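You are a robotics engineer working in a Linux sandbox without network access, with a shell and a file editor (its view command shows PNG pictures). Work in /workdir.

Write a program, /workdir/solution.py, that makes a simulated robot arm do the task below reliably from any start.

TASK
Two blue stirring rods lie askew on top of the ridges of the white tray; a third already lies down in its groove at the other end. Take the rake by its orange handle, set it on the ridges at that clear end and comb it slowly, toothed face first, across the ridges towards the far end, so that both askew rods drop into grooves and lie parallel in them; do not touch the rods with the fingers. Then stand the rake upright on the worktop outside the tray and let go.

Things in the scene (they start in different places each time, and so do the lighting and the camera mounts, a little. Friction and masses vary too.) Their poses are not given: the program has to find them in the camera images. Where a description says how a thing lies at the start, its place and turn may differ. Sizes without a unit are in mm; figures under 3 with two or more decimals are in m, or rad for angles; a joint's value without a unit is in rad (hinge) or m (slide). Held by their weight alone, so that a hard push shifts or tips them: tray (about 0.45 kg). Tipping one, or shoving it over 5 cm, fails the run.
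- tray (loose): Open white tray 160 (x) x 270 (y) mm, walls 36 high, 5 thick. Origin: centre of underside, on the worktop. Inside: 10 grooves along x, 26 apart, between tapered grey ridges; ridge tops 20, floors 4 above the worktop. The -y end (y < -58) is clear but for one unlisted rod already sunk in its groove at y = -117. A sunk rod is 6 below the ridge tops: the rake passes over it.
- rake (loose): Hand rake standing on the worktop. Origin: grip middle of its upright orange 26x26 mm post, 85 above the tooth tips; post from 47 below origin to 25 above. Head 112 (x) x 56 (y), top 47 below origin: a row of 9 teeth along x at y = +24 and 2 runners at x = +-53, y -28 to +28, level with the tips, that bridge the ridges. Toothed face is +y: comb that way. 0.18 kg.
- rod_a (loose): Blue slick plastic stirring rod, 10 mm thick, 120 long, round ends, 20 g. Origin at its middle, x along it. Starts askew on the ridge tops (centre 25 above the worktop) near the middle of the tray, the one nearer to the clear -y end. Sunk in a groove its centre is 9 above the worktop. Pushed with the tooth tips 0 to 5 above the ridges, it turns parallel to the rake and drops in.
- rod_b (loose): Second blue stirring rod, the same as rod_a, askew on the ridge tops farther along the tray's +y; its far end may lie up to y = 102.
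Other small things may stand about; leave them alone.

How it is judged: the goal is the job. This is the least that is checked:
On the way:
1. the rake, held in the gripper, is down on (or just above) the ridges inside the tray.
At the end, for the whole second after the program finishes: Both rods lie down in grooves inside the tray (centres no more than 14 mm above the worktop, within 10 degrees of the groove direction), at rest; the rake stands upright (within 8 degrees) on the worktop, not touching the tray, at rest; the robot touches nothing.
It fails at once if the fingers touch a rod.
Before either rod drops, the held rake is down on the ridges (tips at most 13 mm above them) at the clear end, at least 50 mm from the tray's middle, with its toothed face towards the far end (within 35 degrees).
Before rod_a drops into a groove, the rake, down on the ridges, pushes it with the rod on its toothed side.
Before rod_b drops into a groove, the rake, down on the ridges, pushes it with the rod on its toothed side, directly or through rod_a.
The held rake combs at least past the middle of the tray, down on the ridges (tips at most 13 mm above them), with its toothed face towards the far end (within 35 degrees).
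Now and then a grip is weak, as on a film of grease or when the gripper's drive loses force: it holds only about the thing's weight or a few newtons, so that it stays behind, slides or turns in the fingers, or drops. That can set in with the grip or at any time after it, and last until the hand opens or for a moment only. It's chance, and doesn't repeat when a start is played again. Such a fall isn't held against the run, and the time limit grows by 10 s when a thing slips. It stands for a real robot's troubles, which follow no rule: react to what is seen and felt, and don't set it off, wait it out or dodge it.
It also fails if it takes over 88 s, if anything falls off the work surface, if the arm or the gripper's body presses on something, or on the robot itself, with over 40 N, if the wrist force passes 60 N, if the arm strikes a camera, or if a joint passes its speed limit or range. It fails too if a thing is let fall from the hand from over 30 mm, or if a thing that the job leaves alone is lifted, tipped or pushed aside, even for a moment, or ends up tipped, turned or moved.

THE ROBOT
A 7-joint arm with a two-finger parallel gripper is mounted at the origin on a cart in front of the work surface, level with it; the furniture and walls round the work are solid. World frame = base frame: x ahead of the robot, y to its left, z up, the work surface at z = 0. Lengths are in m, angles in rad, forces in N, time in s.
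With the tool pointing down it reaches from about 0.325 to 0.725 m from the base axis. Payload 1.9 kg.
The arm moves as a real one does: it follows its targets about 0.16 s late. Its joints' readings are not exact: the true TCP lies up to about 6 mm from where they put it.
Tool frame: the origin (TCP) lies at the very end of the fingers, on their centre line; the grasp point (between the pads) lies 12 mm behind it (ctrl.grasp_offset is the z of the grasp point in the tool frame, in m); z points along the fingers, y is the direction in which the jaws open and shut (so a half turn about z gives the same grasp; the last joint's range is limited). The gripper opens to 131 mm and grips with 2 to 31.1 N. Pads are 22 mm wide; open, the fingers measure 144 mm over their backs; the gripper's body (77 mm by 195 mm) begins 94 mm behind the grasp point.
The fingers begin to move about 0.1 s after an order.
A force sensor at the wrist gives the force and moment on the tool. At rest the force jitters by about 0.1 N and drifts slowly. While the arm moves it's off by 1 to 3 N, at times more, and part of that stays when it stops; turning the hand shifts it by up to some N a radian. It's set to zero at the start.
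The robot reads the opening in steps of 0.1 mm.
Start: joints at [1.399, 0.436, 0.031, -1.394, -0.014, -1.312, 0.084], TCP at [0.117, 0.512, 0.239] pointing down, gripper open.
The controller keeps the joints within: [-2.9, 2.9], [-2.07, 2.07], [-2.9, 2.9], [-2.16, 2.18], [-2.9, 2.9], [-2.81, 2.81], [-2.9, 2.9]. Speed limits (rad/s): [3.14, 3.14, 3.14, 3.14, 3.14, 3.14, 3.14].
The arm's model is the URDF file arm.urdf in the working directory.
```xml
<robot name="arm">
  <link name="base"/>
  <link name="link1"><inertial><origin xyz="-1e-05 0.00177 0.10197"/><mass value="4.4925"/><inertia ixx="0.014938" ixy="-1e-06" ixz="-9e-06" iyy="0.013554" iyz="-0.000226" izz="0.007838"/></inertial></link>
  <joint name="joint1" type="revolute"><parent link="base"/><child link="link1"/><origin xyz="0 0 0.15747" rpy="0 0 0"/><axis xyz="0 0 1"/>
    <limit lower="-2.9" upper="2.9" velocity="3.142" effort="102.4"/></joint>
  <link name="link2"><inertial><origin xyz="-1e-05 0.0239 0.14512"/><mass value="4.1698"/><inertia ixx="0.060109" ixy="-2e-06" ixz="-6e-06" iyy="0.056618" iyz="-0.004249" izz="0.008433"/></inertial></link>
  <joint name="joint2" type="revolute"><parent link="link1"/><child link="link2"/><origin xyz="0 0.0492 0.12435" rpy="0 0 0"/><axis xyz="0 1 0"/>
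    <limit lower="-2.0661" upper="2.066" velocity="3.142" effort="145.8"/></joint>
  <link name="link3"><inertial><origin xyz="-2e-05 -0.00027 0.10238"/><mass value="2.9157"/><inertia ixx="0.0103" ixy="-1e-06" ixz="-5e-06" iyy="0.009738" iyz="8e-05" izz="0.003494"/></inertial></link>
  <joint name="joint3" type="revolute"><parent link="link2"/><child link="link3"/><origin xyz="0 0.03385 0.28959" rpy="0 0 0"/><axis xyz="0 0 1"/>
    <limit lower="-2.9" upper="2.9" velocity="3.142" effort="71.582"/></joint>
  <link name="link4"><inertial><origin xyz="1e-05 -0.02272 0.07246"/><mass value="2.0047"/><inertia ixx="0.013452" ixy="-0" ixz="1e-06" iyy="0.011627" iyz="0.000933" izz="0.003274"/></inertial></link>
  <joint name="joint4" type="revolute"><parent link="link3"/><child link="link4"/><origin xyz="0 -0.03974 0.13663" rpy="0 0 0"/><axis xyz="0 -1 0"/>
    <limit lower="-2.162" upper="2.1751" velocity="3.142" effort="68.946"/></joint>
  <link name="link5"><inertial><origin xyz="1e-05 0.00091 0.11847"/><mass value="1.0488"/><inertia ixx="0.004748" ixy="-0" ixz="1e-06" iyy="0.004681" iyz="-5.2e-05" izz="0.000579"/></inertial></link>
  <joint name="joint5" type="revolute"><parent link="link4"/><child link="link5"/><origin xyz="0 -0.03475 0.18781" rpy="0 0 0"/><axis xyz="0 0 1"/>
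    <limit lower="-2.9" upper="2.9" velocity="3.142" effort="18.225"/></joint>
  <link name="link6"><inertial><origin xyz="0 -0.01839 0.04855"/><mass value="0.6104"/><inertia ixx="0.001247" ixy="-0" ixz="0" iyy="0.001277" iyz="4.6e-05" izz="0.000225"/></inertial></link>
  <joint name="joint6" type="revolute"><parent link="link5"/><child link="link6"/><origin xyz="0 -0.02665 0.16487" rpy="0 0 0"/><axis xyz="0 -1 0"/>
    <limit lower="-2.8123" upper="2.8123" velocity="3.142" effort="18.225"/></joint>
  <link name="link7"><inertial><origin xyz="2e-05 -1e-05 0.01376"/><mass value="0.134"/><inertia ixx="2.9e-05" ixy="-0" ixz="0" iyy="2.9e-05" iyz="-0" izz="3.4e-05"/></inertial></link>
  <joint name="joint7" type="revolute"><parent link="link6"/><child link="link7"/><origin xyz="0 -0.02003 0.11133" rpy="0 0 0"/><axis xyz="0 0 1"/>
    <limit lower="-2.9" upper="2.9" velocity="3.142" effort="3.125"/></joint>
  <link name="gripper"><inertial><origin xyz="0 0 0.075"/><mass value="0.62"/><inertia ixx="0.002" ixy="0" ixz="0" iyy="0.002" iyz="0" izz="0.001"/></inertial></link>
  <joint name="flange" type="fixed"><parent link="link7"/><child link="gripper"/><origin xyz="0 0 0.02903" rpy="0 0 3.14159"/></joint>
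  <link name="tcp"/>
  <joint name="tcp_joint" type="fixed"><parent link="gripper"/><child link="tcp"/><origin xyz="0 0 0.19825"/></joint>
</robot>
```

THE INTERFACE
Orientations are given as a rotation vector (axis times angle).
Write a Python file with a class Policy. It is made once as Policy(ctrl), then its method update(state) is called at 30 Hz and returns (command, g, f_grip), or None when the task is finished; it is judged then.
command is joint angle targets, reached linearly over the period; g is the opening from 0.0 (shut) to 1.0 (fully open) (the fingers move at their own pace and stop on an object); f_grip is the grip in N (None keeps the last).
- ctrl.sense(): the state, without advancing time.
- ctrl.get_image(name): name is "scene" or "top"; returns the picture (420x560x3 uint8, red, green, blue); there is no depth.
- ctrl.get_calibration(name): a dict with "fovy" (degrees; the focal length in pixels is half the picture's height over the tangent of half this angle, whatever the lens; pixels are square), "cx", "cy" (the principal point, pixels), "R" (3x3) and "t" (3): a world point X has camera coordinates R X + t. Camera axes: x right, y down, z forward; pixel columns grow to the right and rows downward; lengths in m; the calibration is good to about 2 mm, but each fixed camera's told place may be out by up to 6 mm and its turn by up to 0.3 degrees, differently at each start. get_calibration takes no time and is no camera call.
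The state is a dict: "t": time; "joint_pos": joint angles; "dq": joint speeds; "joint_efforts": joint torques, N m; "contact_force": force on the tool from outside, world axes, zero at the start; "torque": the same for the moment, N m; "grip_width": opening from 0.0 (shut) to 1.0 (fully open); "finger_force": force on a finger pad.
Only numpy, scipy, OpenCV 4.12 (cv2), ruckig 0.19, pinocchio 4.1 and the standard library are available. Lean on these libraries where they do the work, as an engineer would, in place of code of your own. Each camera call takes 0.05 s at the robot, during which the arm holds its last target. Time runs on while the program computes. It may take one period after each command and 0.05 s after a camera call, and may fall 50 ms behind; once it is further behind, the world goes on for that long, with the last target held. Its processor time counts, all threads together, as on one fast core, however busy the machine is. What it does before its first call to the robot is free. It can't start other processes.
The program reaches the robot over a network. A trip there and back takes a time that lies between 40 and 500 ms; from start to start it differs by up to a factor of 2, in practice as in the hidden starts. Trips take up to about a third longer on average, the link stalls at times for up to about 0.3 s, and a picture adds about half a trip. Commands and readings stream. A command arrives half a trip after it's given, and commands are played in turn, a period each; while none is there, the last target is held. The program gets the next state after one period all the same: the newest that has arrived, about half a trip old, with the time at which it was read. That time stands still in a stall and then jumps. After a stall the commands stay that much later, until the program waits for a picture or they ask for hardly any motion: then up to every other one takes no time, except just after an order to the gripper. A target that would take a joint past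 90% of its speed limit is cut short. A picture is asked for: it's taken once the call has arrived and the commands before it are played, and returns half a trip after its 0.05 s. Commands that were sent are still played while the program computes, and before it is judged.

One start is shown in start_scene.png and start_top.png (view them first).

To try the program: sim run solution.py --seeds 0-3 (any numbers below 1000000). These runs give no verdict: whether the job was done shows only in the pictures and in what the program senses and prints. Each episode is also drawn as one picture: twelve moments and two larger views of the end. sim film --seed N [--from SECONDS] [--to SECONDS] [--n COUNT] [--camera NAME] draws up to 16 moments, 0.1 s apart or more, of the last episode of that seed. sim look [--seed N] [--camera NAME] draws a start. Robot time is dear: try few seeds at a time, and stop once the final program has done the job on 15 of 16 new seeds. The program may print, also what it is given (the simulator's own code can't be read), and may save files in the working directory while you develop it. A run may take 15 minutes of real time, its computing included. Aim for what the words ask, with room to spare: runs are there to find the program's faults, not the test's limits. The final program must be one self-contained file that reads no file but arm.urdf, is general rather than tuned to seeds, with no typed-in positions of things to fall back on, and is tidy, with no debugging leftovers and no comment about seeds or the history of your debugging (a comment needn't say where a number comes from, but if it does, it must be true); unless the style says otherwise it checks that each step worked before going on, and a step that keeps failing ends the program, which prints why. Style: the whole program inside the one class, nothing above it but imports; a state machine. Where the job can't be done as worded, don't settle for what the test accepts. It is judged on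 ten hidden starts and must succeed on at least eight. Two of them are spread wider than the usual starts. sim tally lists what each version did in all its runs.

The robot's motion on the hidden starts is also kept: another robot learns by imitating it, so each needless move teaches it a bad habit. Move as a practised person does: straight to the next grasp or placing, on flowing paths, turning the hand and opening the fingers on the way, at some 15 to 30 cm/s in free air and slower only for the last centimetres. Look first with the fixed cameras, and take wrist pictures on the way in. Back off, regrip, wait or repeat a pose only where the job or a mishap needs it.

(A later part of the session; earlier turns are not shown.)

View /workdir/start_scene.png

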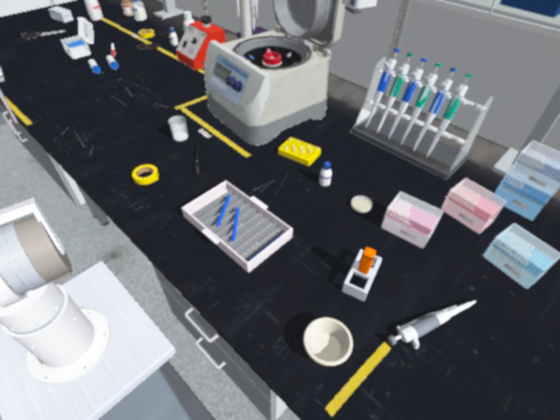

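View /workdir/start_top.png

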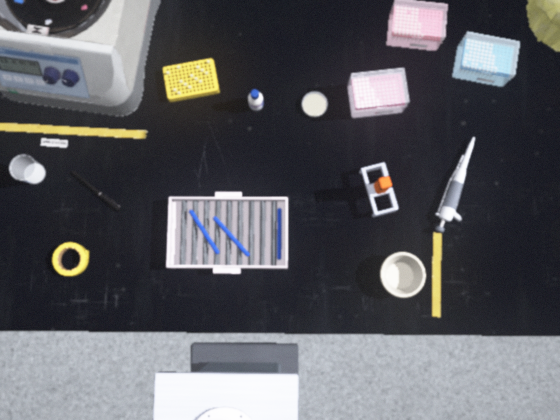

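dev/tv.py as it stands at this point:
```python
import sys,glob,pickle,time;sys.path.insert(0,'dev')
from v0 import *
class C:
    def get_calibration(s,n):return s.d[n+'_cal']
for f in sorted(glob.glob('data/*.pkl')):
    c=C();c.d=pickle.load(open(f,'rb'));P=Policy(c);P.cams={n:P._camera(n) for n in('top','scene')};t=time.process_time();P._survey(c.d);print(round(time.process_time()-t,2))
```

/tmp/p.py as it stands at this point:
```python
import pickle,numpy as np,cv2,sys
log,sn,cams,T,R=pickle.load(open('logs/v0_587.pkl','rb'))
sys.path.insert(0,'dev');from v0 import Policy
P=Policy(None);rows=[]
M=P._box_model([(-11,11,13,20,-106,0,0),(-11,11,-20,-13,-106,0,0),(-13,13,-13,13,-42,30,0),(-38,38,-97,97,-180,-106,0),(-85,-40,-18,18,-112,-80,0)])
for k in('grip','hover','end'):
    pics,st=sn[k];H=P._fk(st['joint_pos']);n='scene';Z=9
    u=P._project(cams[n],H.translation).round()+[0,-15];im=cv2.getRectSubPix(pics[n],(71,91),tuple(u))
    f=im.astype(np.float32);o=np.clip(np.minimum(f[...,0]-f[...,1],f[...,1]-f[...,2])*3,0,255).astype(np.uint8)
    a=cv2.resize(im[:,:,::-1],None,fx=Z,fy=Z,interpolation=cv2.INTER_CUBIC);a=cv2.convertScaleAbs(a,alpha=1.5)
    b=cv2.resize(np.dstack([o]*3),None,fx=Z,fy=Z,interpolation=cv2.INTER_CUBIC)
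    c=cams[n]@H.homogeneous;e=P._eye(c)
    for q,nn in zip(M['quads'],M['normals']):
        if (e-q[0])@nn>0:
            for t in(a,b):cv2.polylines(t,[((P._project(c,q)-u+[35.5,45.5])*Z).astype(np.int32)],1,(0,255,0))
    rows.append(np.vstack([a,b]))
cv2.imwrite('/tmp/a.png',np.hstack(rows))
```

```bash
cd /workdir; cat > solution.py <<'E'
import cv2
import numpy as np
import pinocchio as pin
import ruckig


class Policy:
    """Combs two askew rods into the grooves of a tray with a hand rake.

    A state machine; each state is a method `_state_<name>`. When all goes well they run:

        survey, reach, grip, carry, aim, lower, ease, comb, inspect,
        put_away, unload, release, review, done

    A missed, weak or lost grip leads to release and review, which finds the rake and reaches for
    it again, by way of step_back and survey if it is not where it last stood.

    Things are located by fitting rendered box models to the pictures. The rake's frame has its
    origin under the post at the level of the tooth tips. The hand's frame is the tool frame
    turned z up, with the jaws along y. Lengths are in m, except the box models' (mm).
    """

    PERIOD = 1 / 30
    CAMERAS = ("top", "scene")

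    RIDGE_TOP = 0.020
    GROOVE_PITCH = 0.026
    FIRST_GROOVE = -0.117
    TRAY_INSIDE = (0.075, 0.130)    # half sizes
    HEAD = (0.056, 0.028)           # half sizes
    POST_WIDTH = 0.026
    POST_TOP = 0.110
    FULL_OPENING = 0.131

    GRIP_HEIGHT = 0.068             # finger ends above the tooth tips
    APPROACH = 0.085                # way in and out along the post
    OPENING = 0.070
    GRIP_FORCE = 16.0               # firm, yet lets the post slide before the wrist is overloaded
    CARRY_HEIGHT = 0.078            # tooth tips above the worktop, like the next
    AIM_HEIGHT = 0.055
    COMB_GAP = 0.002                # tooth tips above the ridges
    COMB_END = 0.085                # tray y of the rake when its teeth are past the last ridge

    FAST, NEAR, COMBING, CREEP = 0.28, 0.13, 0.04, 0.007
    TOUCH_FORCE, DRAG_FORCE, BUMP_FORCE = 3.0, 2.0, 20.0
    MAX_TRIES = {"reach": 5, "carry": 6, "step_back": 4}

    def __init__(self, ctrl):
        cv2.setNumThreads(1)
        self.ctrl = ctrl
        self.arm = pin.buildModelFromUrdf("arm.urdf")
        self.arm_data = self.arm.createData()
        self.tcp_id = self.arm.getFrameId("tcp")
        self.flip = pin.SE3(np.diag([1.0, -1.0, -1.0]), np.zeros(3))

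        self.rake_model = self._boxes(
            [(x - 2.5, x + 2.5, 23, 27, 0, 26, 3) for x in range(-44, 45, 11)]
            + [(-50, 50, 18, 28.5, 26, 38, 1), (-50, 50, -28, -19.3, 30, 38, 1),
               (-15, 15, -19.3, 18, 30, 38, 1), (49.7, 56.3, -28, 28.5, 0, 38, 1),
               (-56.3, -49.7, -28, 28.5, 0, 38, 1), (-12, 12, -12, 12, 38, 109, 2)])
        self.post_model = self._boxes([(-12.5, 12.5, -9, 9, 39, 109, 1),
                                       (-9, 9, -12.5, 12.5, 39, 109, 1)])
        self.tray_model = self._boxes(
            [(-75, 75, -130, 130, 0, 12, 2), (-80, 80, -135, -130, 0, 36, 1),
             (-80, 80, 130, 135, 0, 36, 1), (-80, -75, -130, 130, 0, 36, 1),
             (75, 80, -130, 130, 0, 36, 1), (80, 93, -30, 30, 32, 36, 1),
             (-93, -80, -30, 30, 32, 36, 1)])

        self.cams = {name: self._camera(name) for name in self.CAMERAS}
        self.backdrop = {}          # the first pictures with the rake painted out
        self.tray = None
        self.rake = None            # where the rake last stood
        self.home = None            # where it stood at the start
        self.held = None            # the rake in the hand's frame
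        self.bias = np.zeros(3)     # the hand as the cameras see it less where the joints put it
        self.rods = []              # (groove number or None if loose, points in the tray's frame)
        self.filled = set()         # grooves in which a combed rod has been seen
        self.combed = False
        self.regrip = False
        self.surface = 0.0          # hand height at which the rake meets what is below it
        self.free_force = np.zeros(3)

        self.reading = None
        self.hand = None
        self.forces = []            # (time, force) over the last second
        self.joints = None
        self.clock = 0.0
        self.legs = []              # (start time, duration, displacement as a function of time)
        self.origin = self.target = self.goal = None    # x, y, z, roll, pitch, yaw of the hand
        self.velocity = np.zeros(6)
        self.opening = self.OPENING

        self.state, self.entering, self.since = "survey", True, 0.0
        self.tries = dict.fromkeys(self.MAX_TRIES, 0)

    def update(self, state):
        self._read(state)
        try:
            while self.state != "done":
                following = getattr(self, "_state_" + self.state)()
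                self.entering = False
                if following is None:
                    return self._advance(), self.opening / self.FULL_OPENING, self.GRIP_FORCE
                self._enter(following)
            print("Done: the rods lie in grooves and the rake stands on the worktop.")
        except RuntimeError as reason:
            print(f"Gave up in state '{self.state}': {reason}.")
        return None

    def _enter(self, state):
        if state in self.tries:
            self.tries[state] += 1
            if self.tries[state] > self.MAX_TRIES[state]:
                raise RuntimeError(f"the job is not done after {self.MAX_TRIES[state]} tries "
                                   f"at '{state}'")
        self.state, self.entering, self.since = state, True, self.clock

    # ------------------------------------------------------------------ states

    def _state_survey(self):
        """With the arm out of the way, locate the tray, the rods and the rake."""
        pictures = self._pictures(self.CAMERAS)
        self._locate_tray(pictures)
        self._locate_rake(pictures)
        self.filled.clear()
        self._locate_rods(pictures)
        self.combed = self.combed and self._rods_in_grooves()
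        return "done" if self.combed and self._rake_put_away() else "reach"

    def _state_reach(self):
        """Bring the open hand over the post and down around it."""
        if self.entering:
            self.held, yaw = self._choose_grasp()
            grasp = self._hand_pose(self.rake, yaw)
            above = self._hand_pose(self.rake * self._pose(z=self.APPROACH), yaw)
            self._move(above, self.FAST)
            self._move(grasp, self.NEAR, overlap=0.4)
        if self._bumped():
            return self._mishap("the hand met something on its way to the post")
        return "grip" if self._time_left() < 0.1 else None

    def _state_grip(self):
        """Close, and check that the post is between the pads and firmly held."""
        self.opening = 0.0
        waited = self.clock - self.since
        if self._gripping() and self._arrived():
            self.held.translation[2] = (self.rake.translation[2] - self.hand.translation[2]) \
                / self.rake.rotation[2, 2]
            self.regrip = False
            return "put_away" if self.combed else "carry"
        if self._hand_empty() or waited > 2.0:
            return self._mishap("no firm grip on the post")
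        return None

    def _state_carry(self):
        """Lift the rake and bring it over the clear end, teeth towards the far end."""
        if self.entering:
            start = self._comb_start()
            self._transfer(start, self._yaw_holding(start))
            self._move(self._hand_pose(self._at_height(start, self.AIM_HEIGHT)), self.NEAR,
                       overlap=0.45)
        if self._hand_empty() or self._bumped():
            return self._mishap("the rake slipped or caught on the way to the tray")
        return "aim" if self._time_left() < -0.15 else None

    def _state_aim(self):
        """See how the rake really hangs before it goes in between the tray's walls."""
        if not self._locate_held_rake(self._pictures(["scene"])["scene"]):
            return self._mishap("the rake is not seen in the hand")
        return "lower"

    def _state_lower(self):
        """Set the rake on the ridges, by feel over the last millimetres."""
        if self.entering:
            self._descend(self._comb_start())
        if self._hand_empty():
            return self._mishap("the rake slipped out over the tray")
        touched = self._touched()
        if not (touched or self._bumped() or self._arrived()):
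            return None
        self.rake = self._at_height(self._held_rake(), self.RIDGE_TOP)
        if not touched or self.regrip:
            return self._mishap("the rake does not sit well in the hand")
        return "ease"

    def _state_ease(self):
        """Take the pressure off the ridges, so that combing does not drag the tray."""
        height = self.hand.translation[2]
        if self.entering:
            self.surface = height
            self._brake()
            self._move_to_height(height + self.COMB_GAP, self.NEAR)
        self.surface = min(self.surface, height)
        if height > self.surface + 0.3 * self.COMB_GAP or self.clock - self.since > 1.2:
            self.held.translation[2] += self.RIDGE_TOP - (
                self._held_rake().translation[2] - height + self.surface)
            return "comb"
        return None

    def _state_comb(self):
        """Draw the rake slowly across the ridges to the far end."""
        if self.entering:
            end = self.tray * self._pose(y=self.COMB_END, z=self.RIDGE_TOP + self.COMB_GAP)
            self._move(self._hand_pose(end), self.COMBING)
        if not self._gripping():
            return self._mishap("the grip gave way while combing")
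        self.rake = self._at_height(self._held_rake(), self.RIDGE_TOP)
        if self.clock - self.since < 0.8:
            self.free_force = self._mean_force(0.0, 0.2)
        drag = (self.free_force - self._mean_force(0.0, 0.3)) @ self.tray.rotation[:, 1]
        if drag > self.DRAG_FORCE:
            print("The rake caught on something while combing.")
            self._brake()
            return "inspect"
        if self._time_left() < -0.1:
            self.combed = True
            return "inspect"
        return None

    def _state_inspect(self):
        """Check that no rod is left on the ridges and that the rake is still well held."""
        if self._time_left() > 0:
            return None
        pictures = self._pictures(["scene"])
        self._locate_rods(pictures)
        if any(groove is None for groove, _ in self.rods):
            print("A rod still lies on the ridges.")
            self.combed = False
        if not self._locate_held_rake(pictures["scene"]) or self.regrip:
            return self._mishap("the rake has shifted in the hand")
        return "put_away" if self.combed else "carry"

    def _state_put_away(self):
        """Stand the rake on its old footprint, whichever way round takes less turning."""
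        if self.entering:
            places = [self.home, self.home * self._pose(yaw=np.pi)]
            place = min(places, key=lambda p: abs(self._yaw_holding(p) - self.goal[5]))
            self._transfer(place, self._yaw_holding(place))
            self._descend(place, overlap=0.45)
        if self._hand_empty() or self._bumped():
            return self._mishap("the rake slipped or caught on the way to the worktop")
        if self._touched() or self._arrived():
            self.rake = self._at_height(self._held_rake(), 0.0)
            return "unload"
        return None

    def _state_unload(self):
        """Stop pressing on the worktop."""
        self._brake()
        self._move_to_height(self.hand.translation[2], self.NEAR)
        return "release"

    def _state_release(self):
        """Open the hand and, once it is open, draw it up clear of the post."""
        if self.entering:
            self.held = None
        if self.opening < self.OPENING:
            if self._time_left() <= 0:
                self.opening, self.since = self.OPENING, self.clock
            return None
        if self._width() > self.POST_WIDTH + 0.006:
            return "withdraw"
        if self.clock - self.since > 3.0:
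            raise RuntimeError("the gripper does not open")
        return None

    def _state_withdraw(self):
        """Draw the open hand up clear of the post."""
        if self.entering:
            clear = self.rake.translation[2] + self.GRIP_HEIGHT + self.APPROACH
            self._move_to_height(max(clear, self.goal[2]), self.FAST)
        return "review" if self._time_left() < -0.1 else None

    def _state_review(self):
        """Check that the rake stands where it was left, and whether the job is done."""
        pictures = self._pictures(self.CAMERAS)
        if not self._confirm_standing_rake(pictures["scene"]):
            return "step_back"
        if not (self.combed and self._rake_put_away()):
            return "reach"
        self._locate_rods(pictures)
        return "done" if self._rods_in_grooves() else "step_back"

    def _state_step_back(self):
        """Swing the arm aside, away from the cameras, for a clear view."""
        if self.entering:
            x, y, _ = self.tray.translation
            side = np.arctan2(y, x) + 0.65
            yaw = np.clip(self.goal[5], side - 2.0, side + 2.0)
            self._move_to_height(max(self.goal[2], 0.18), self.FAST)
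            self._move(np.array([0.42 * np.cos(side), 0.42 * np.sin(side), 0.2, 0, 0, yaw]),
                       self.FAST, overlap=0.4)
        return "survey" if self._time_left() < 0 else None

    def _mishap(self, what):
        print(f"Recovering: {what}.")
        self._brake()
        return "release"

    # ------------------------------------------------------------------ planning

    def _choose_grasp(self):
        """The rake's pose in the hand and the hand's yaw that suit both the pick and the place.

        Jaws on the post's front and back are preferred: the pads then bear the combing push.
        """
        place = self.home if self.combed else self._comb_start()
        options = []
        for quarter, penalty in enumerate((0.0, 2.0, 3.0, 2.2)):
            held = self._pose(z=-self.GRIP_HEIGHT, yaw=quarter * np.pi / 2)
            pick, put = (self._wrist_yaw(pose * held.inverse()) for pose in (self.rake, place))
            if all(abs(yaw - self._bearing(pose)) < 2.7
                   for yaw, pose in ((pick, self.rake), (put, place))):
                cost = penalty + abs(put - pick) + 0.3 * abs(pick - self.goal[5])
                options.append((cost, quarter, held, pick))
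        return min(options)[2:]

    def _comb_start(self):
        """On the ridges, midway between the tray's near wall and the nearest loose rod."""
        nearest = min([points[:, 1].min() for groove, points in self.rods if groove is None],
                      default=0.0)
        y = (np.clip(nearest, -0.058, -0.035) - self.TRAY_INSIDE[1]) / 2
        return self.tray * self._pose(y=y, z=self.RIDGE_TOP)

    def _transfer(self, place, yaw):
        """Up to carrying height and across to above a place."""
        rise = self.CARRY_HEIGHT - self._held_rake().translation[2]
        self._move_to_height(self.goal[2] + max(rise, 0.0), self.FAST)
        self._move(self._hand_pose(self._at_height(place, self.CARRY_HEIGHT), yaw), self.FAST,
                   overlap=0.4)

    def _descend(self, place, overlap=0.0):
        """Down to just above a place, then creep on through the height it is expected at."""
        pose = self._hand_pose(place)
        self.surface = pose[2]
        pose[2] += 0.004
        self._move(pose, self.NEAR, overlap)
        self._move_to_height(self.surface - 0.008, self.CREEP, overlap=0.1)

    def _hand_pose(self, rake, near_yaw=None):
        """The hand pose that puts the rake, as held, at the given pose."""
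        hand = rake * self.held.inverse()
        roll, pitch, yaw = pin.rpy.matrixToRpy(hand.rotation)
        near_yaw = self.goal[5] if near_yaw is None else near_yaw
        return np.r_[hand.translation - self.bias, roll, pitch,
                     near_yaw + self._wrap(yaw - near_yaw)]

    def _yaw_holding(self, rake):
        """The hand's yaw for a pose of the held rake; infinite past the wrist's range."""
        yaw = self._wrist_yaw(rake * self.held.inverse())
        return yaw if abs(yaw - self._bearing(rake)) < 2.8 else np.inf

    def _wrist_yaw(self, hand):
        """The hand's yaw, counted within a half turn of the last joint's middle."""
        bearing = self._bearing(hand)
        return bearing + self._wrap(self._yaw(hand) - bearing)

    def _held_rake(self):
        rake = self.hand * self.held
        return pin.SE3(rake.rotation, rake.translation + self.bias)

    def _rake_put_away(self):
        """Whether the rake stands upright on the worktop, clear of the tray and its tabs."""
        in_tray = self.tray.actInv(self.rake)
        head = (in_tray.translation[:2] * 1000, np.array(self.HEAD) * 2000,
                np.degrees(self._yaw(in_tray)))
        touching = any(cv2.rotatedRectangleIntersection(head, ((0, 0), size, 0))[0]
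                       for size in ((168, 278), (194, 68)))
        return not touching and self._tilt(self.rake) < 0.09 and self.rake.translation[2] < 0.008

    def _rods_in_grooves(self):
        return len(self.filled) >= 2 and all(groove is not None for groove, _ in self.rods)

    # ------------------------------------------------------------------ feeling

    def _read(self, state):
        self.reading = state
        self.hand = self._forward(state["joint_pos"])
        if not self.forces or state["t"] > self.forces[-1][0]:
            self.forces = [f for f in self.forces if f[0] > state["t"] - 1.0]
            self.forces.append((state["t"], np.array(state["contact_force"])))
        if self.joints is None:
            self.joints = np.array(state["joint_pos"])
            self.target = np.r_[self.hand.translation, pin.rpy.matrixToRpy(self.hand.rotation)]
            self.origin, self.goal = self.target.copy(), self.target.copy()

    def _mean_force(self, newest, oldest):
        """The mean wrist force between two ages in s, or the oldest known if there is none."""
        now = self.forces[-1][0]
        span = [force for t, force in self.forces if newest <= now - t <= oldest]
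        return np.mean(span, axis=0) if span else self.forces[0][1]

    def _touched(self):
        rise = self._mean_force(0.0, 0.04)[2] - self._mean_force(0.3, 0.8)[2]
        return rise > self.TOUCH_FORCE and self.hand.translation[2] < self.surface + 0.008

    def _bumped(self):
        return np.linalg.norm(self._mean_force(0.0, 0.04)) > self.BUMP_FORCE

    def _width(self):
        return self.reading["grip_width"] * self.FULL_OPENING

    def _hand_empty(self):
        return self._width() < self.POST_WIDTH - 0.008

    def _gripping(self):
        return (abs(self._width() - self.POST_WIDTH) < 0.004
                and self.reading["finger_force"] > 0.5 * self.GRIP_FORCE)

    def _arrived(self):
        miss = np.linalg.norm(self.hand.translation - self.goal[:3])
        return self._time_left() <= 0 and (miss < 0.0015 or self._time_left() < -1.0)

    # ------------------------------------------------------------------ moving

    def _move(self, goal, speed, overlap=0.0):
        """Queue a jerk-limited leg. Legs add up, so one that overlaps the last rounds the corner.

        The leg is straight, unless it has to bow outwards to stay clear of the arm's base.
        """
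        start, step = self.goal, goal - self.goal
        self.goal = goal
        middle = start[:2] + step[:2] / 2
        radius = np.linalg.norm(middle)
        least = min(0.39, np.linalg.norm(start[:2]), np.linalg.norm(goal[:2]))
        bow = np.r_[middle * max(least / radius - 1, 0.0), np.zeros(4)]
        length = max(np.linalg.norm(step[:3]) + np.linalg.norm(bow),
                     0.18 * np.linalg.norm(step[3:]), 1e-5)
        request, profile = ruckig.InputParameter(1), ruckig.Trajectory(1)
        request.target_position, request.max_velocity = [length], [speed]
        request.max_acceleration, request.max_jerk = [0.9], [5.0]
        ruckig.Ruckig(1).calculate(request, profile)

        def displacement(t):
            share = profile.at_time(t)[0][0] / length
            return step * share + bow * 4 * share * (1 - share)

        begin = self.clock + max(self._time_left() - overlap, 0.0)
        self.legs.append((begin, profile.duration, displacement))

    def _move_to_height(self, z, speed, overlap=0.0):
        self._move(np.r_[self.goal[:2], z, self.goal[3:]], speed, overlap)

    def _brake(self):
        """Drop the queued legs and come smoothly to rest."""
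        velocity = self.velocity
        duration = max(np.linalg.norm(velocity[:3]), 0.18 * np.linalg.norm(velocity[3:]), 0.01)
        self.origin = self.target.copy()
        self.goal = self.origin + velocity * duration / 2
        self.legs = [(self.clock, duration, lambda t: velocity * (t - t * t / duration / 2))]

    def _time_left(self):
        """Seconds until the queued legs end; negative once they have."""
        return max([begin + duration for begin, duration, _ in self.legs], default=0.0) - self.clock

    def _advance(self):
        """The joint targets one period further along the queued legs."""
        self.clock += self.PERIOD
        while len(self.legs) > 1 and self.clock > self.legs[0][0] + self.legs[0][1]:
            _, duration, displacement = self.legs.pop(0)
            self.origin = self.origin + displacement(duration)
        target = self.origin + sum(displacement(np.clip(self.clock - begin, 0.0, duration))
                                   for begin, duration, displacement in self.legs)
        self.velocity, self.target = (target - self.target) / self.PERIOD, target
        self.joints = self._inverse(self._pose(*target))
        return self.joints

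    def _forward(self, joints):
        pin.framesForwardKinematics(self.arm, self.arm_data, np.asarray(joints, float))
        return self.arm_data.oMf[self.tcp_id] * self.flip

    def _inverse(self, hand):
        """Newton steps from the last targets; joint 3 is left alone, which keeps the elbow up."""
        joints, free = self.joints.copy(), [0, 1, 3, 4, 5, 6]
        for _ in range(20):
            error = pin.log6((self._forward(joints) * self.flip).actInv(hand * self.flip)).vector
            if np.linalg.norm(error) < 1e-6:
                if np.all((joints > self.arm.lowerPositionLimit + 0.01)
                          & (joints < self.arm.upperPositionLimit - 0.01)):
                    return joints
                break
            jacobian = pin.computeFrameJacobian(self.arm, self.arm_data, joints, self.tcp_id)
            joints[free] += np.linalg.lstsq(jacobian[:, free], error, rcond=None)[0]
        raise RuntimeError("the path leaves the arm's reach")

    # ------------------------------------------------------------------ locating things

    def _locate_tray(self, pictures):
        """Fit the tray in each picture, take the mean and shift both cameras to agree with it."""
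        pose, poses = self._search_tray(pictures["top"]), {}
        for name, rounds in zip(self.CAMERAS, (4, 6)):
            pose, misfit = self._fit_upright(self.tray_model, name, pictures, pose, rounds)
            if misfit > 0.6:
                raise RuntimeError(f"the tray is not found in the {name} picture")
            poses[name] = pose
        tray = pin.SE3.Interpolate(*poses.values(), 0.5)
        for name, pose in poses.items():
            self.cams[name] = self.cams[name] @ (pose * tray.inverse()).homogeneous
        if self.tray is None:
            y = np.concatenate(self._blue_blobs("top", pictures["top"], tray))[:, 1]
            backwards = np.median(y) < 0
        else:
            backwards = tray.rotation[:, 1] @ self.tray.rotation[:, 1] < 0
        self.tray = tray * self._pose(yaw=np.pi * backwards)

    def _search_tray(self, picture):
        """The best match for a white rim of the tray's size with something blue inside it."""
        cell = 0.004
        grid = np.array([[cell, 0, 0.15], [0, cell, -0.6], [0, 0, 0.036], [0, 0, 1]])
        white, blue = (cv2.warpPerspective(layer.astype(np.float32), self.cams["top"] @ grid,
                                           (190, 300), flags=cv2.INTER_LINEAR | cv2.WARP_INVERSE_MAP)
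                       for layer in (np.minimum(picture.min(2) / 120, 1), self._blue(picture)))
        rods_near = cv2.blur(blue, (35, 35)) > 0.02
        y, x = np.mgrid[-44:45, -44:45] * cell
        matches = []
        for yaw in np.radians(np.arange(-90, 90, 4)):
            outside = np.maximum(abs(x * np.cos(yaw) + y * np.sin(yaw)) - 0.080,
                                 abs(y * np.cos(yaw) - x * np.sin(yaw)) - 0.135)
            rim, ring = (outside > -0.012) & (outside <= 0), (outside > 0) & (outside < 0.014)
            score = cv2.filter2D(white, -1, rim / rim.sum() - ring / ring.sum())
            _, best, _, at = cv2.minMaxLoc(score * (0.5 + 0.5 * rods_near))
            matches.append((best, *(grid @ (*at, 1))[:2], yaw))
        _, x, y, yaw = max(matches)
        return self._pose(x, y, yaw=yaw)

    def _locate_rods(self, pictures):
        """Sort the blue streaks in the tray into sunk and loose rods."""
        self.rods = []
        for name, picture in pictures.items():
            for points in self._blue_blobs(name, picture, self.tray):
                along, across = (np.array(v) for v in np.linalg.eigh(np.cov(points.T))[1].T[::-1])
                length = np.ptp(points @ along)
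                if length < 0.045:
                    continue
                if abs(along[1]) > 0.12 or np.std(points @ across) > 0.007:
                    self.rods.append((None, points))
                    continue
                groove = round((points[:, 1].mean() - self.FIRST_GROOVE) / self.GROOVE_PITCH)
                self.rods.append((groove, points))
                if groove > 0:
                    self.filled.add(groove)

    def _blue_blobs(self, name, picture, tray):
        """The blue patches inside the tray, each as points (x, y) in the tray's frame."""
        count, labels = cv2.connectedComponents(self._blue(picture).astype(np.uint8))
        pixels = np.argwhere(labels)
        points = self._on_plane(self.cams[name] @ tray.homogeneous, pixels[:, ::-1], 0.013)[:, :2]
        inside = np.all(abs(points) < np.add(self.TRAY_INSIDE, 0.005), axis=1)
        blobs = [points[inside & (labels[tuple(pixels.T)] == k)] for k in range(1, count)]
        return [blob for blob in blobs if len(blob) >= 12]

    def _locate_rake(self, pictures):
        """Find the rake, upright on the worktop or, after a fall, in any other stance."""
        posts = self._search_posts(pictures)
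        if not posts:
            raise RuntimeError("the rake's post is not seen")
        pose, misfit = min((self._fit_standing_rake(pictures, post) for post in posts[:3]),
                           key=lambda fit: fit[1])
        if misfit > 0.3 and self.home is not None:
            pose, misfit = self._fit_fallen_rake(pictures, posts[0])
        if misfit > 0.7 or self._tilt(pose) > 0.7:
            raise RuntimeError("the rake is not found standing")
        self.rake = pose
        if self.home is None:
            self.home = pose
            for name, picture in pictures.items():
                corners = self._placed(self.rake_model, pose)["quads"].reshape(-1, 3)
                outline = cv2.convexHull(self._project(self.cams[name], corners).astype(np.int32))
                mask = cv2.fillConvexPoly(np.zeros(picture.shape[:2], np.uint8), outline, 1)
                self.backdrop[name] = cv2.inpaint(picture, cv2.dilate(mask, np.ones((7, 7))), 3,
                                                  cv2.INPAINT_TELEA)

    def _search_posts(self, pictures):
        """Points at which both cameras see an orange patch, the best agreeing first."""
        centres = []
        for name in self.CAMERAS:
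            mask = (self._orange(pictures[name]) > 25).astype(np.uint8)
            mask = cv2.morphologyEx(mask, cv2.MORPH_CLOSE, np.ones((3, 3)))
            _, _, stats, middles = cv2.connectedComponentsWithStats(mask)
            centres.append(middles[1:][stats[1:, cv2.CC_STAT_AREA] > 40])
        found = []
        for pair in ((a, b) for a in centres[0] for b in centres[1]):
            point = cv2.triangulatePoints(*self.cams.values(), *pair).ravel()
            point = point[:3] / point[3]
            miss = max(np.linalg.norm(self._project(cam, point) - pixel)
                       for cam, pixel in zip(self.cams.values(), pair))
            if miss < 8 and -0.01 < point[2] < 0.16:
                found.append((miss, *point))
        return [np.array(point) for _, *point in sorted(found)]

    def _fit_standing_rake(self, pictures, post):
        """Fit the rake upright on the worktop; the teeth and the thicker bar tell its front."""
        def fit(name, pose, rounds):
            return self._fit_upright(self.rake_model, name, pictures, pose, rounds)

        turns = [fit("top", self._pose(*post[:2], yaw=yaw), 0) for yaw in np.arange(12) * np.pi / 12]
        pose, _ = fit("top", min(turns, key=lambda turn: turn[1])[0], 4)
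        sides = [[fit(name, pose * self._pose(yaw=yaw), 3) for name in self.CAMERAS]
                 for yaw in (0.0, np.pi)]
        top, scene = min(sides, key=lambda side: side[0][1] + side[1][1])
        apart = np.linalg.norm(top[0].translation - scene[0].translation)
        misfit = (top[1] + scene[1]) / 2 + (apart > 0.008)
        return pin.SE3.Interpolate(top[0], scene[0], 0.5), misfit

    def _fit_fallen_rake(self, pictures, post):
        """Fit the post in space, then the whole rake about it against the first pictures."""
        def fit(model, views, pose, rounds, spread):
            def moved(x):
                return pose * self._pose(z=0.07) * self._pose(*x) * self._pose(z=-0.07)
            x, misfit = self._fit(lambda x: self._placed(model, moved(x)), views, spread, rounds,
                                  np.array([0.001] * 3 + [0.025] * 3))
            return moved(x), misfit

        orange = [(self.cams[n], self._orange(pictures[n]), None) for n in self.CAMERAS]
        colour = [(self.cams[n], pictures[n], self.backdrop[n]) for n in self.CAMERAS]
        pose = self._pose(*(post - (0, 0, 0.08)), yaw=self._yaw(self.rake))
        pose, _ = fit(self.post_model, orange, pose, 12, [0.02] * 3 + [0.5] * 3)
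        spread = [0.005] * 3 + [0.2] * 3
        turns = [fit(self.rake_model, colour, pose * self._pose(yaw=yaw), 0, spread)
                 for yaw in np.arange(24) * np.pi / 12]
        pose, _ = fit(self.rake_model, colour, min(turns, key=lambda turn: turn[1])[0], 5, spread)
        return min((fit(self.rake_model, colour, pose * self._pose(yaw=yaw), 3, spread)
                    for yaw in (0.0, np.pi)), key=lambda side: side[1])

    def _locate_held_rake(self, picture):
        """Measure the hand's bias and the post's seat between the fingers; False if not seen."""
        cam, seat = self.cams["scene"], self.held.copy()
        side = self.hand.actInv(self._eye(cam))[1]
        hand_model = self._hand_model([np.sign(side)])

        def held(x):
            return self._pose(x=x[2], z=-x[3], pitch=x[4]) * seat

        def shape(x):
            hand = self._pose(x[0], x[1]) * self.hand
            return self._joined(self._placed(self.post_model, hand * held(x)),
                                self._placed(hand_model, hand))

        views = [(cam, self._orange(picture), None)]
        spread, steps = [0.006, 0.006, 0.005, 0.015, 0.15], np.array([0.001] * 4 + [0.025])
        starts = [np.r_[self.bias[:2], 0, slide, 0] for slide in (0.0, 0.012, 0.024, 0.036)]
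        start = min(starts, key=lambda x: self._fit(shape, views, spread, 0, steps, x)[1])
        x, misfit = self._fit(shape, views, spread, 6, steps, start)
        if misfit > 0.6:
            return False
        seen = self._pose(x[0], x[1]) * self.hand * held(x)
        slide, tilt = x[3] * (abs(x[3]) > 0.007), x[4] * (abs(x[4]) > 0.07)
        self.held = held([0, 0, x[2], slide, tilt])
        foot = np.array([0, 0, 0.05])
        expected = (self.hand * self.held).act(foot)
        pixel = self._project(cam, seen.act(foot))
        self.bias = self._on_plane(cam, [pixel], expected[2])[0] - expected
        in_pads = self.POST_TOP + self.held.translation[2]
        self.regrip = tilt != 0 or in_pads < 0.02
        return True

    def _confirm_standing_rake(self, picture):
        """Whether the post is seen upright where the rake last stood; refines that place."""
        hand = self._placed(self._hand_model([-1, 1]), self._pose(*self.bias) * self.hand)

        def moved(x):
            return self.rake * self._pose(x[0], x[1], 0, x[2], x[3])

        x, misfit = self._fit(lambda x: self._joined(self._placed(self.post_model, moved(x)), hand),
                              [(self.cams["scene"], self._orange(picture), None)],
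                              [0.01, 0.01, 0.1, 0.1], 8, np.array([0.001, 0.001, 0.02, 0.02]))
        if misfit > 0.4 or np.linalg.norm(x[:2]) > 0.012 or self._tilt(moved(x)) > 0.09:
            return False
        shift = moved(x).act(np.array([0, 0, 0.07])) - self.rake.translation
        self.rake = self._pose(*shift[:2]) * self.rake
        return True

    # ------------------------------------------------------------------ fitting models to pictures

    def _fit_upright(self, model, name, pictures, pose, rounds):
        """Refine a model's place and yaw in one picture."""
        def moved(x):
            return pose * self._pose(x[0], x[1], yaw=x[2])

        steps = 0.001 / np.array([1, 1, abs(model["quads"][..., :2]).max()])
        x, misfit = self._fit(lambda x: self._placed(model, moved(x)),
                              [(self.cams[name], pictures[name], None)], [0.02, 0.02, 0.5], rounds,
                              steps, outline_only=model is self.tray_model)
        return moved(x), misfit

    def _fit(self, shape, views, spread, rounds, steps, start=None, outline_only=False):
        """Robust Gauss-Newton fit of the model shape(x) to views (camera, picture, backdrop).

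        `spread` is how far each parameter is expected from zero and `steps` are the difference
        steps. Returns x and the misfit: near 0 for a good match, 1 if no better than a blank.
        """
        x = np.zeros(len(steps)) if start is None else start
        prior = (20 * steps / np.array(spread)) ** 2
        for left in range(rounds, -1, -1):
            errors, weights, painters, misfits = zip(*(
                self._compare(shape(x), *view, outline_only) for view in views))
            if left == 0:
                break
            pairs = [(shape(x + step / 2), shape(x - step / 2)) for step in np.diag(steps)]
            jacobian = np.array([np.concatenate([paint(more) - paint(less) for paint in painters])
                                 for more, less in pairs])
            weighted = jacobian * np.concatenate(weights)
            change = np.linalg.solve(weighted @ jacobian.T + np.diag(prior),
                                     weighted @ np.concatenate(errors) + prior * x / steps)
            x = x - 1.3 * steps * change
        return x, float(np.mean(misfits))

    def _compare(self, model, cam, picture, backdrop, outline_only):
        """Colour the model's faces to match the picture, and compare the two around the model.

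        Returns the errors, their weights, a painter that draws in those colours, and the misfit.
        """
        pixels = self._project(cam, model["quads"][model["shade"] > 0].reshape(-1, 3))
        corner = np.maximum(pixels.min(0) - 7, 0).astype(int)
        end = np.minimum(pixels.max(0) + 8, picture.shape[1::-1]).astype(int)
        if np.any(end - corner < 8):
            raise RuntimeError("a thing has left the cameras' view")
        window, size = np.s_[corner[1]:end[1], corner[0]:end[0]], (end - corner).tolist()
        cover = self._render(model, cam, corner, size)
        body, disc = (cover[..., 0] < 0.5).astype(np.uint8), np.ones((7, 7))
        near = cv2.dilate(body, disc) > (cv2.erode(body, disc) if outline_only else 0)
        near |= not near.any()
        seen = np.atleast_3d(picture)[window][near].astype(np.float32)
        behind = 0 * seen if backdrop is None else backdrop[window][near].astype(np.float32)
        basis, weight = cover[near], np.ones(len(seen), np.float32)
        wanted = seen - basis[:, :1] * behind
        for _ in range(2):
            colours = np.linalg.solve((basis.T * weight) @ basis + 0.01 * np.eye(basis.shape[1]),
                                      (basis.T * weight) @ wanted)
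            error = basis @ colours - wanted
            weight = 1 / (1 + (error ** 2).mean(1) / 25 ** 2)

        def paint(other):
            shares = self._render(other, cam, corner, size)[near]
            return (shares @ colours + shares[:, :1] * behind).ravel()

        def loss(difference):
            return np.log1p((difference ** 2).mean(1) / 15 ** 2).mean() + 0.01

        misfit = loss(error) / loss(seen - behind - np.median(seen - behind, axis=0))
        return error.ravel(), np.repeat(weight, seen.shape[1]), paint, misfit

    def _render(self, model, cam, corner, size):
        """The share of each pixel of a window that each shade covers, blurred as by the lens."""
        fine = 4
        to_eye = self._eye(cam) - model["quads"].mean(1)
        faces = np.flatnonzero((to_eye * model["normals"]).sum(1) > 0)
        faces = faces[np.lexsort((-np.linalg.norm(to_eye[faces], axis=1), model["layer"][faces]))]
        outlines = (self._project(cam, model["quads"][faces]) - corner + 0.5) * fine - 0.5
        shades = np.zeros((size[1] * fine, size[0] * fine), np.uint8)
        for outline, shade in zip((outlines * 16).round().astype(np.int32), model["shade"][faces]):
            cv2.fillConvexPoly(shades, outline, int(shade), cv2.LINE_8, shift=4)
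        cover = [cv2.resize(cv2.compare(shades, k, cv2.CMP_EQ), size, interpolation=cv2.INTER_AREA)
                 for k in range(model["shade"].max() + 1)]
        return cv2.GaussianBlur(np.dstack(cover).astype(np.float32) / 255, (5, 5), 0.8)

    @staticmethod
    def _boxes(boxes):
        """A model of boxes (x0, x1, y0, y1, z0, z1, material), painted lowest first.

        Each material has one shade per axis; material 0 only hides what is behind it.
        """
        boxes = np.array(boxes, float)
        corners = [(i, 2 + j, 4 + k) for i in (0, 1) for j in (0, 1) for k in (0, 1)]
        faces = [(0, 1, 3, 2), (4, 5, 7, 6), (0, 1, 5, 4), (2, 3, 7, 6), (0, 2, 6, 4), (1, 3, 7, 5)]
        side = np.tile(np.arange(6), len(boxes))
        material = np.repeat(boxes[:, 6], 6).astype(int)
        return {"quads": boxes[:, corners][:, faces].reshape(-1, 4, 3) / 1000,
                "normals": np.eye(3)[side // 2] * (2 * (side % 2) - 1)[:, None],
                "shade": np.maximum(3 * material - 2 + side // 2, 0),
                "layer": np.repeat(boxes[:, 5], 6) + 0.1 * (side == 5)}

    def _hand_model(self, sides):
        """The parts of the hand that can hide the post: its body and the fingers on given sides."""
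        gap = self._width() * 500
        fingers = [(-11, 11, *sorted((side * gap, side * (gap + 6.5))), 0, 116, 0) for side in sides]
        return self._boxes(fingers + [(-22, 22, -95, 95, 116, 190, 0), (-55, -22, -14, 14, 105, 135, 0)])

    @staticmethod
    def _placed(model, pose):
        return {**model, "quads": model["quads"] @ pose.rotation.T + pose.translation,
                "normals": model["normals"] @ pose.rotation.T}

    @staticmethod
    def _joined(first, second):
        return {key: np.concatenate([first[key], second[key]]) for key in first}

    # ------------------------------------------------------------------ cameras and geometry

    def _pictures(self, names):
        pictures = {name: self.ctrl.get_image(name) for name in names}
        self._read(self.ctrl.sense())
        return pictures

    def _camera(self, name):
        """The camera's 3 x 4 projection matrix."""
        cal = self.ctrl.get_calibration(name)
        focal = 420 / 2 / np.tan(np.radians(cal["fovy"]) / 2)
        lens = np.array([[focal, 0, cal["cx"]], [0, focal, cal["cy"]], [0, 0, 1]])
        return lens @ np.column_stack([cal["R"], cal["t"]])

    @staticmethod
    def _orange(picture):
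        """How orange each pixel is; about zero for grey, red and yellow."""
        red, green, blue = cv2.split(picture.astype(np.float32))
        return np.maximum(np.minimum(red - green - 0.3 * (green - blue), green - blue), 0)

    @staticmethod
    def _blue(picture):
        red, green, blue = cv2.split(picture.astype(np.float32))
        return (blue - red > np.maximum(30, 0.3 * blue)) & (blue - green > 20)

    @staticmethod
    def _project(cam, points):
        pixels = points @ cam[:, :3].T + cam[:, 3]
        return pixels[..., :2] / pixels[..., 2:]

    @staticmethod
    def _eye(cam):
        return -np.linalg.solve(cam[:, :3], cam[:, 3])

    def _on_plane(self, cam, pixels, z):
        """Where the pixels' rays meet the level plane at height z."""
        rays = np.linalg.solve(cam[:, :3], np.column_stack([pixels, np.ones(len(pixels))]).T).T
        eye = self._eye(cam)
        return eye + rays * (z - eye[2]) / rays[:, 2:]

    @staticmethod
    def _pose(x=0.0, y=0.0, z=0.0, roll=0.0, pitch=0.0, yaw=0.0):
        return pin.SE3(pin.rpy.rpyToMatrix(np.array([roll, pitch, yaw], float)),
                       np.array([x, y, z], float))

    def _at_height(self, pose, z):
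        """The pose set upright at height z."""
        return self._pose(*pose.translation[:2], z, yaw=self._yaw(pose))

    @staticmethod
    def _yaw(pose):
        return np.arctan2(pose.rotation[1, 0], pose.rotation[0, 0])

    @staticmethod
    def _tilt(pose):
        return np.arccos(np.clip(pose.rotation[2, 2], -1, 1))

    @staticmethod
    def _bearing(pose):
        return np.arctan2(pose.translation[1], pose.translation[0])

    @staticmethod
    def _wrap(angle):
        return (angle + np.pi) % (2 * np.pi) - np.pi
E
cat > dev/wrap.py <<'E'

import pickle, os, time, sys
Base = Policy
def _f(P): return np.round(np.r_[P.translation*1e3, np.degrees(pin.rpy.matrixToRpy(P.rotation))],1).tolist()
class Policy(Base):
    FAULT = FAULTSPEC
    def __init__(s, ctrl):
        super().__init__(ctrl); s.log=[]; s.snaps=[]; s.id=None; s.last=None; s.fault_t=None; s.fault_done=False; s.cal={n:ctrl.get_calibration(n) for n in s.CAMERAS}
    def _pictures(s, names):
        p=super()._pictures(names)
        h=lambda P: None if P is None else P.homogeneous
        s.snaps.append(dict(state=s.state,pics=p,reading=s.reading,cams=dict(s.cams),cal=s.cal,tray=h(s.tray),rake=h(s.rake),home=h(s.home),held=h(s.held),bias=s.bias.copy()))
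        return p
    def _fit(s,*a,**k):
        r=super()._fit(*a,**k); s.last=r; return r
    def _locate_tray(s,p):
        super()._locate_tray(p); print(' tray',_f(s.tray),round(s.last[1],2))
        if s.id is None: s.id='%d_%d'%(s.tray.translation[0]*1e3,s.tray.translation[1]*1e3); print(' id',s.id)
    def _locate_rake(s,p):
        super()._locate_rake(p); print(' rake',_f(s.rake),round(s.last[1],2))
    def _locate_held_rake(s,p):
        r=super()._locate_held_rake(p); print(' held',np.round(s.last[0]*[1e3,1e3,1e3,1e3,57.3],1),round(s.last[1],2),'bias',np.round(s.bias[:2]*1e3,1),'in tray',_f(s.tray.actInv(s._held_rake())),'mode',round(s._yaw(s.held)/1.57)); return r
    def _confirm_standing_rake(s,p):
        r=super()._confirm_standing_rake(p); print(' stand',r,np.round(s.last[0]*[1e3,1e3,57.3,57.3],1),round(s.last[1],2)); return r
    def _locate_rods(s,p):
        super()._locate_rods(p); print(' rods',[(g,int(q[:,1].mean()*1e3)) for g,q in s.rods])
    def _enter(s,n):
        if n in('ease','unload'): print(' touch %.1f'%((s.hand.translation[2]-s.surface)*1e3))
        s.trace=getattr(s,'trace','')+' %s@%.1f'%(n,s.reading['t'])
        super()._enter(n)
    def update(s,st):
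        r=super().update(st)
        s.log.append((s.state,np.r_[s.clock,st['t'],s.target[:3]*1e3,s.hand.translation*1e3,st['contact_force'],st['grip_width']*131,st['finger_force']]))
        if r is None or (len(s.log)%150==0):
            pickle.dump((s.log,s.snaps),open('logs/%s.pkl'%s.id,'wb'))
        if r is None:
            print(getattr(s,'trace',''))
            c=np.array([l[1] for l in s.log if l[0]=='comb'])
            if len(c)>40:
                d=np.convolve(c[15:,8:11]@s.tray.rotation[:,1],np.ones(9)/9,'valid');z=np.convolve(c[15:,10],np.ones(9)/9,'valid');print(' comb Fy %.1f %.1f Fz %.1f %.1f'%((d-d[0]).min(),(d-d[0]).max(),z.min(),z.max()))
        elif s.FAULT and not s.fault_done:
            name,delay,dur,g,f=s.FAULT[int(s.id.split('_')[0])%len(s.FAULT)]
            if s.fault_t is None and s.state==name and s.clock-s.since>delay: s.fault_t=s.clock;print(' FAULT',name,delay,dur,g,f)
            if s.fault_t is not None:
                if s.clock>s.fault_t+dur or s.opening>0: s.fault_done=True
                else: r=(r[0],g/131,f)
        return r
E
cat > dev/mk.sh <<'E'
cd /workdir; (cat solution.py; sed "s/FAULTSPEC/${1:-None}/" dev/wrap.py) > dev/dbg.py
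E
cat > dev/tv.py <<'E'
import sys,glob,pickle,time;sys.path.insert(0,'dev')
from dbg import *
class C:
    def get_calibration(s,n):return s.d[n+'_cal']
    def get_image(s,n):return s.d[n]
    def sense(s):return s.d['st']
for f in sorted(glob.glob('data/*.pkl')):
    c=C();c.d=pickle.load(open(f,'rb'));P=Policy(c);t=time.process_time();P.update(c.d['st']);t=time.process_time()-t
    P._confirm_standing_rake(c.d['scene']);print(round(t,2),P.state,round(P._yaw(P.held)/1.57),'start',P.tray.actInv(P._comb_start()).translation[1].round(3),P._rake_put_away())
log,sn,cams,T,R=pickle.load(open('logs/v0_587.pkl','rb'))
P.cams=cams;P.tray=pin.SE3(T)
for k in('grip','hover','down','end','set'):
    pics,st=sn[k];P._read(st);P.held=P._pose(z=-.0683);P.bias=np.zeros(3);t=time.process_time();P._locate_held_rake(pics['scene']);print(k,time.process_time()-t);P._locate_rods(pics)
E
sh dev/mk.sh; OMP_NUM_THREADS=1 python3 dev/tv.py
```

```text
 tray [554.5, 15.4, 0.0, 0.0, -0.0, 165.9] 0.13
 id 554_15
 rake [640.8, -247.6, 0.0, 0.0, 0.0, -10.9] 0.15
 rods [(None, -53), (None, 1), (9, 115), (None, -64), (None, -7)]
 stand False [ 8.4  6.   3.1 -4.8] 0.09
0.56 reach -1 start -0.094 True
 tray [607.8, 53.9, 0.0, 0.0, 0.0, -177.0] 0.1
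 id 607_53
 rake [411.6, -196.1, 0.0, 0.0, -0.0, 144.1] 0.21
 rods [(9, 116), (None, -46), (None, 4), (None, -53), (None, 0), (9, 112)]
 stand True [-0.9 -8.1 -4.   1.5] 0.18
0.56 reach 1 start -0.094 True
 tray [588.0, 32.6, 0.0, 0.0, 0.0, -16.9] 0.1
 id 588_32
 rake [565.2, -333.2, 0.0, 0.0, -0.0, 67.5] 0.22
 rods [(None, 56), (None, 0), (0, -116), (None, 68), (None, 9)]
 stand True [ 5.2 -5.8 -2.6 -3.6] 0.11
0.58 reach 0 start -0.084 True
 tray [648.2, 96.4, 0.0, 0.0, 0.0, -164.6] 0.15
 id 648_96
 rake [395.8, -228.6, 0.0, 0.0, -0.0, 85.1] 0.22
 rods [(9, 116), (None, 4), (None, -46), (None, -50), (None, 0), (9, 115)]
 stand True [ 4.5 -2.1 -0.8 -2.9] 0.11
0.57 reach 1 start -0.094 True
 tray [495.6, 36.5, 0.0, 0.0, -0.0, 165.6] 0.07
 id 495_36
 rake [634.7, -91.9, 0.0, 0.0, -0.0, 45.0] 0.14
 rods [(None, -51), (None, 5), (9, 115), (None, -62), (None, -2)]
 stand False [10.7 -0.1 -0.3 -5.5] 0.15
0.61 reach 0 start -0.094 True
 tray [494.5, 84.3, 0.0, 0.0, 0.0, -179.7] 0.11
 id 494_84
 rake [665.4, -131.9, 0.0, 0.0, -0.0, 33.1] 0.15
 rods [(None, 5), (9, 116), (None, -49), (None, -58), (None, -1)]
 stand False [11.6  0.4 -0.  -5.9] 0.23
0.57 reach 1 start -0.094 True
 tray [653.6, 37.6, 0.0, 0.0, 0.0, -179.6] 0.16
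 id 653_37
 rake [625.2, -201.8, 0.0, 0.0, -0.0, 160.8] 0.24
 rods [(9, 115), (None, 7), (None, -56), (None, -61), (None, 0), (9, 112)]
 stand False [-10.   -9.4  -4.9   5.6] 0.12
0.56 reach 1 start -0.094 True
 tray [467.1, 22.8, 0.0, 0.0, -0.0, 175.8] 0.09
 id 467_22
 rake [436.1, -304.5, 0.0, 0.0, -0.0, 131.7] 0.24
 rods [(None, 3), (None, -47), (9, 116), (None, -55), (None, -4), (9, 113)]
 stand True [-2.6 -5.  -2.3  1.4] 0.19
0.58 reach 1 start -0.094 True
 tray [626.9, 44.9, 0.0, 0.0, -0.0, 167.8] 0.13
 id 626_44
 rake [432.4, -127.8, 0.0, 0.0, -0.0, 64.0] 0.16
 rods [(None, -57), (None, 8), (9, 116), (None, -68), (None, 0)]
 stand True [ 7.7  1.2 -0.2 -4.8] 0.12
0.58 reach 1 start -0.094 True
 tray [511.7, 13.8, 0.0, 0.0, -0.0, 163.9] 0.07
 id 511_13
 rake [503.7, -349.3, 0.0, 0.0, -0.0, 134.6] 0.28
 rods [(None, -52), (None, 0), (9, 115), (None, -62), (None, -9)]
 stand True [-3.4 -4.9 -2.3  2.2] 0.12
0.62 reach 1 start -0.094 True
 tray [540.5, 36.9, 0.0, 0.0, -0.0, 166.9] 0.07
 id 540_36
 rake [509.3, -200.4, 0.0, 0.0, 0.0, -2.6] 0.16
 rods [(None, -49), (None, 4), (9, 116), (None, -59), (None, -4)]
 stand False [ 9.3  6.3  2.3 -4.8] 0.12
0.56 reach 0 start -0.094 True
 tray [559.7, 8.4, 0.0, 0.0, -0.0, 9.4] 0.12
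 id 559_8
 rake [542.6, -227.5, 0.0, 0.0, -0.0, 118.2] 0.28
 rods [(0, -116), (None, 0), (None, 51), (None, 56), (None, 5), (0, -116)]
 stand True [ 0.  -7.3 -3.9 -0.7] 0.19
0.56 reach 0 start -0.084 True
 held [ 2.9  2.9 -4.7 -0.1 -2.6] 0.15 bias [3.3 3.7] in tray [87.3, -356.7, 0.0, -0.0, 0.0, 84.2] mode 0
grip 0.03224709199999953
 rods [(None, 56), (None, 0), (0, -116), (None, 68), (None, 9)]
 held [ 2.8  3.9 -4.1 -3.1  2.9] 0.14 bias [4.3 6.7] in tray [-1.8, -82.4, 79.8, 0.0, -0.0, -0.0] mode 0
hover 0.026042730000000347
 rods [(None, 46), (None, -18), (0, -116), (None, 69)]
 held [ 2.4  4.3 -3.1 -3.5  4.2] 0.14 bias [4.9 6.9] in tray [-5.4, -82.1, 21.8, 0.0, 4.2, -0.0] mode 0
down 0.033056892999999477
 rods [(None, 42), (None, -23), (0, -116), (None, 68), (None, 9)]
 held [ 3.   6.2 -4.1 -3.7  2.3] 0.14 bias [ 5.3 10. ] in tray [-2.0, 93.1, 21.8, -0.0, -0.0, 0.0] mode 0
end 0.026482958999999973
 rods [(7, 62), (0, -116), (6, 36), (7, 63), (6, 37)]
 held [ 3.5  3.  -4.7  0.6 -2.1] 0.15 bias [3.4 3.4] in tray [87.2, -356.8, 0.8, -0.0, 0.0, 84.2] mode 0
set 0.027750920999999984
 rods [(7, 63), (6, 36), (0, -116), (7, 64), (6, 37)]
```

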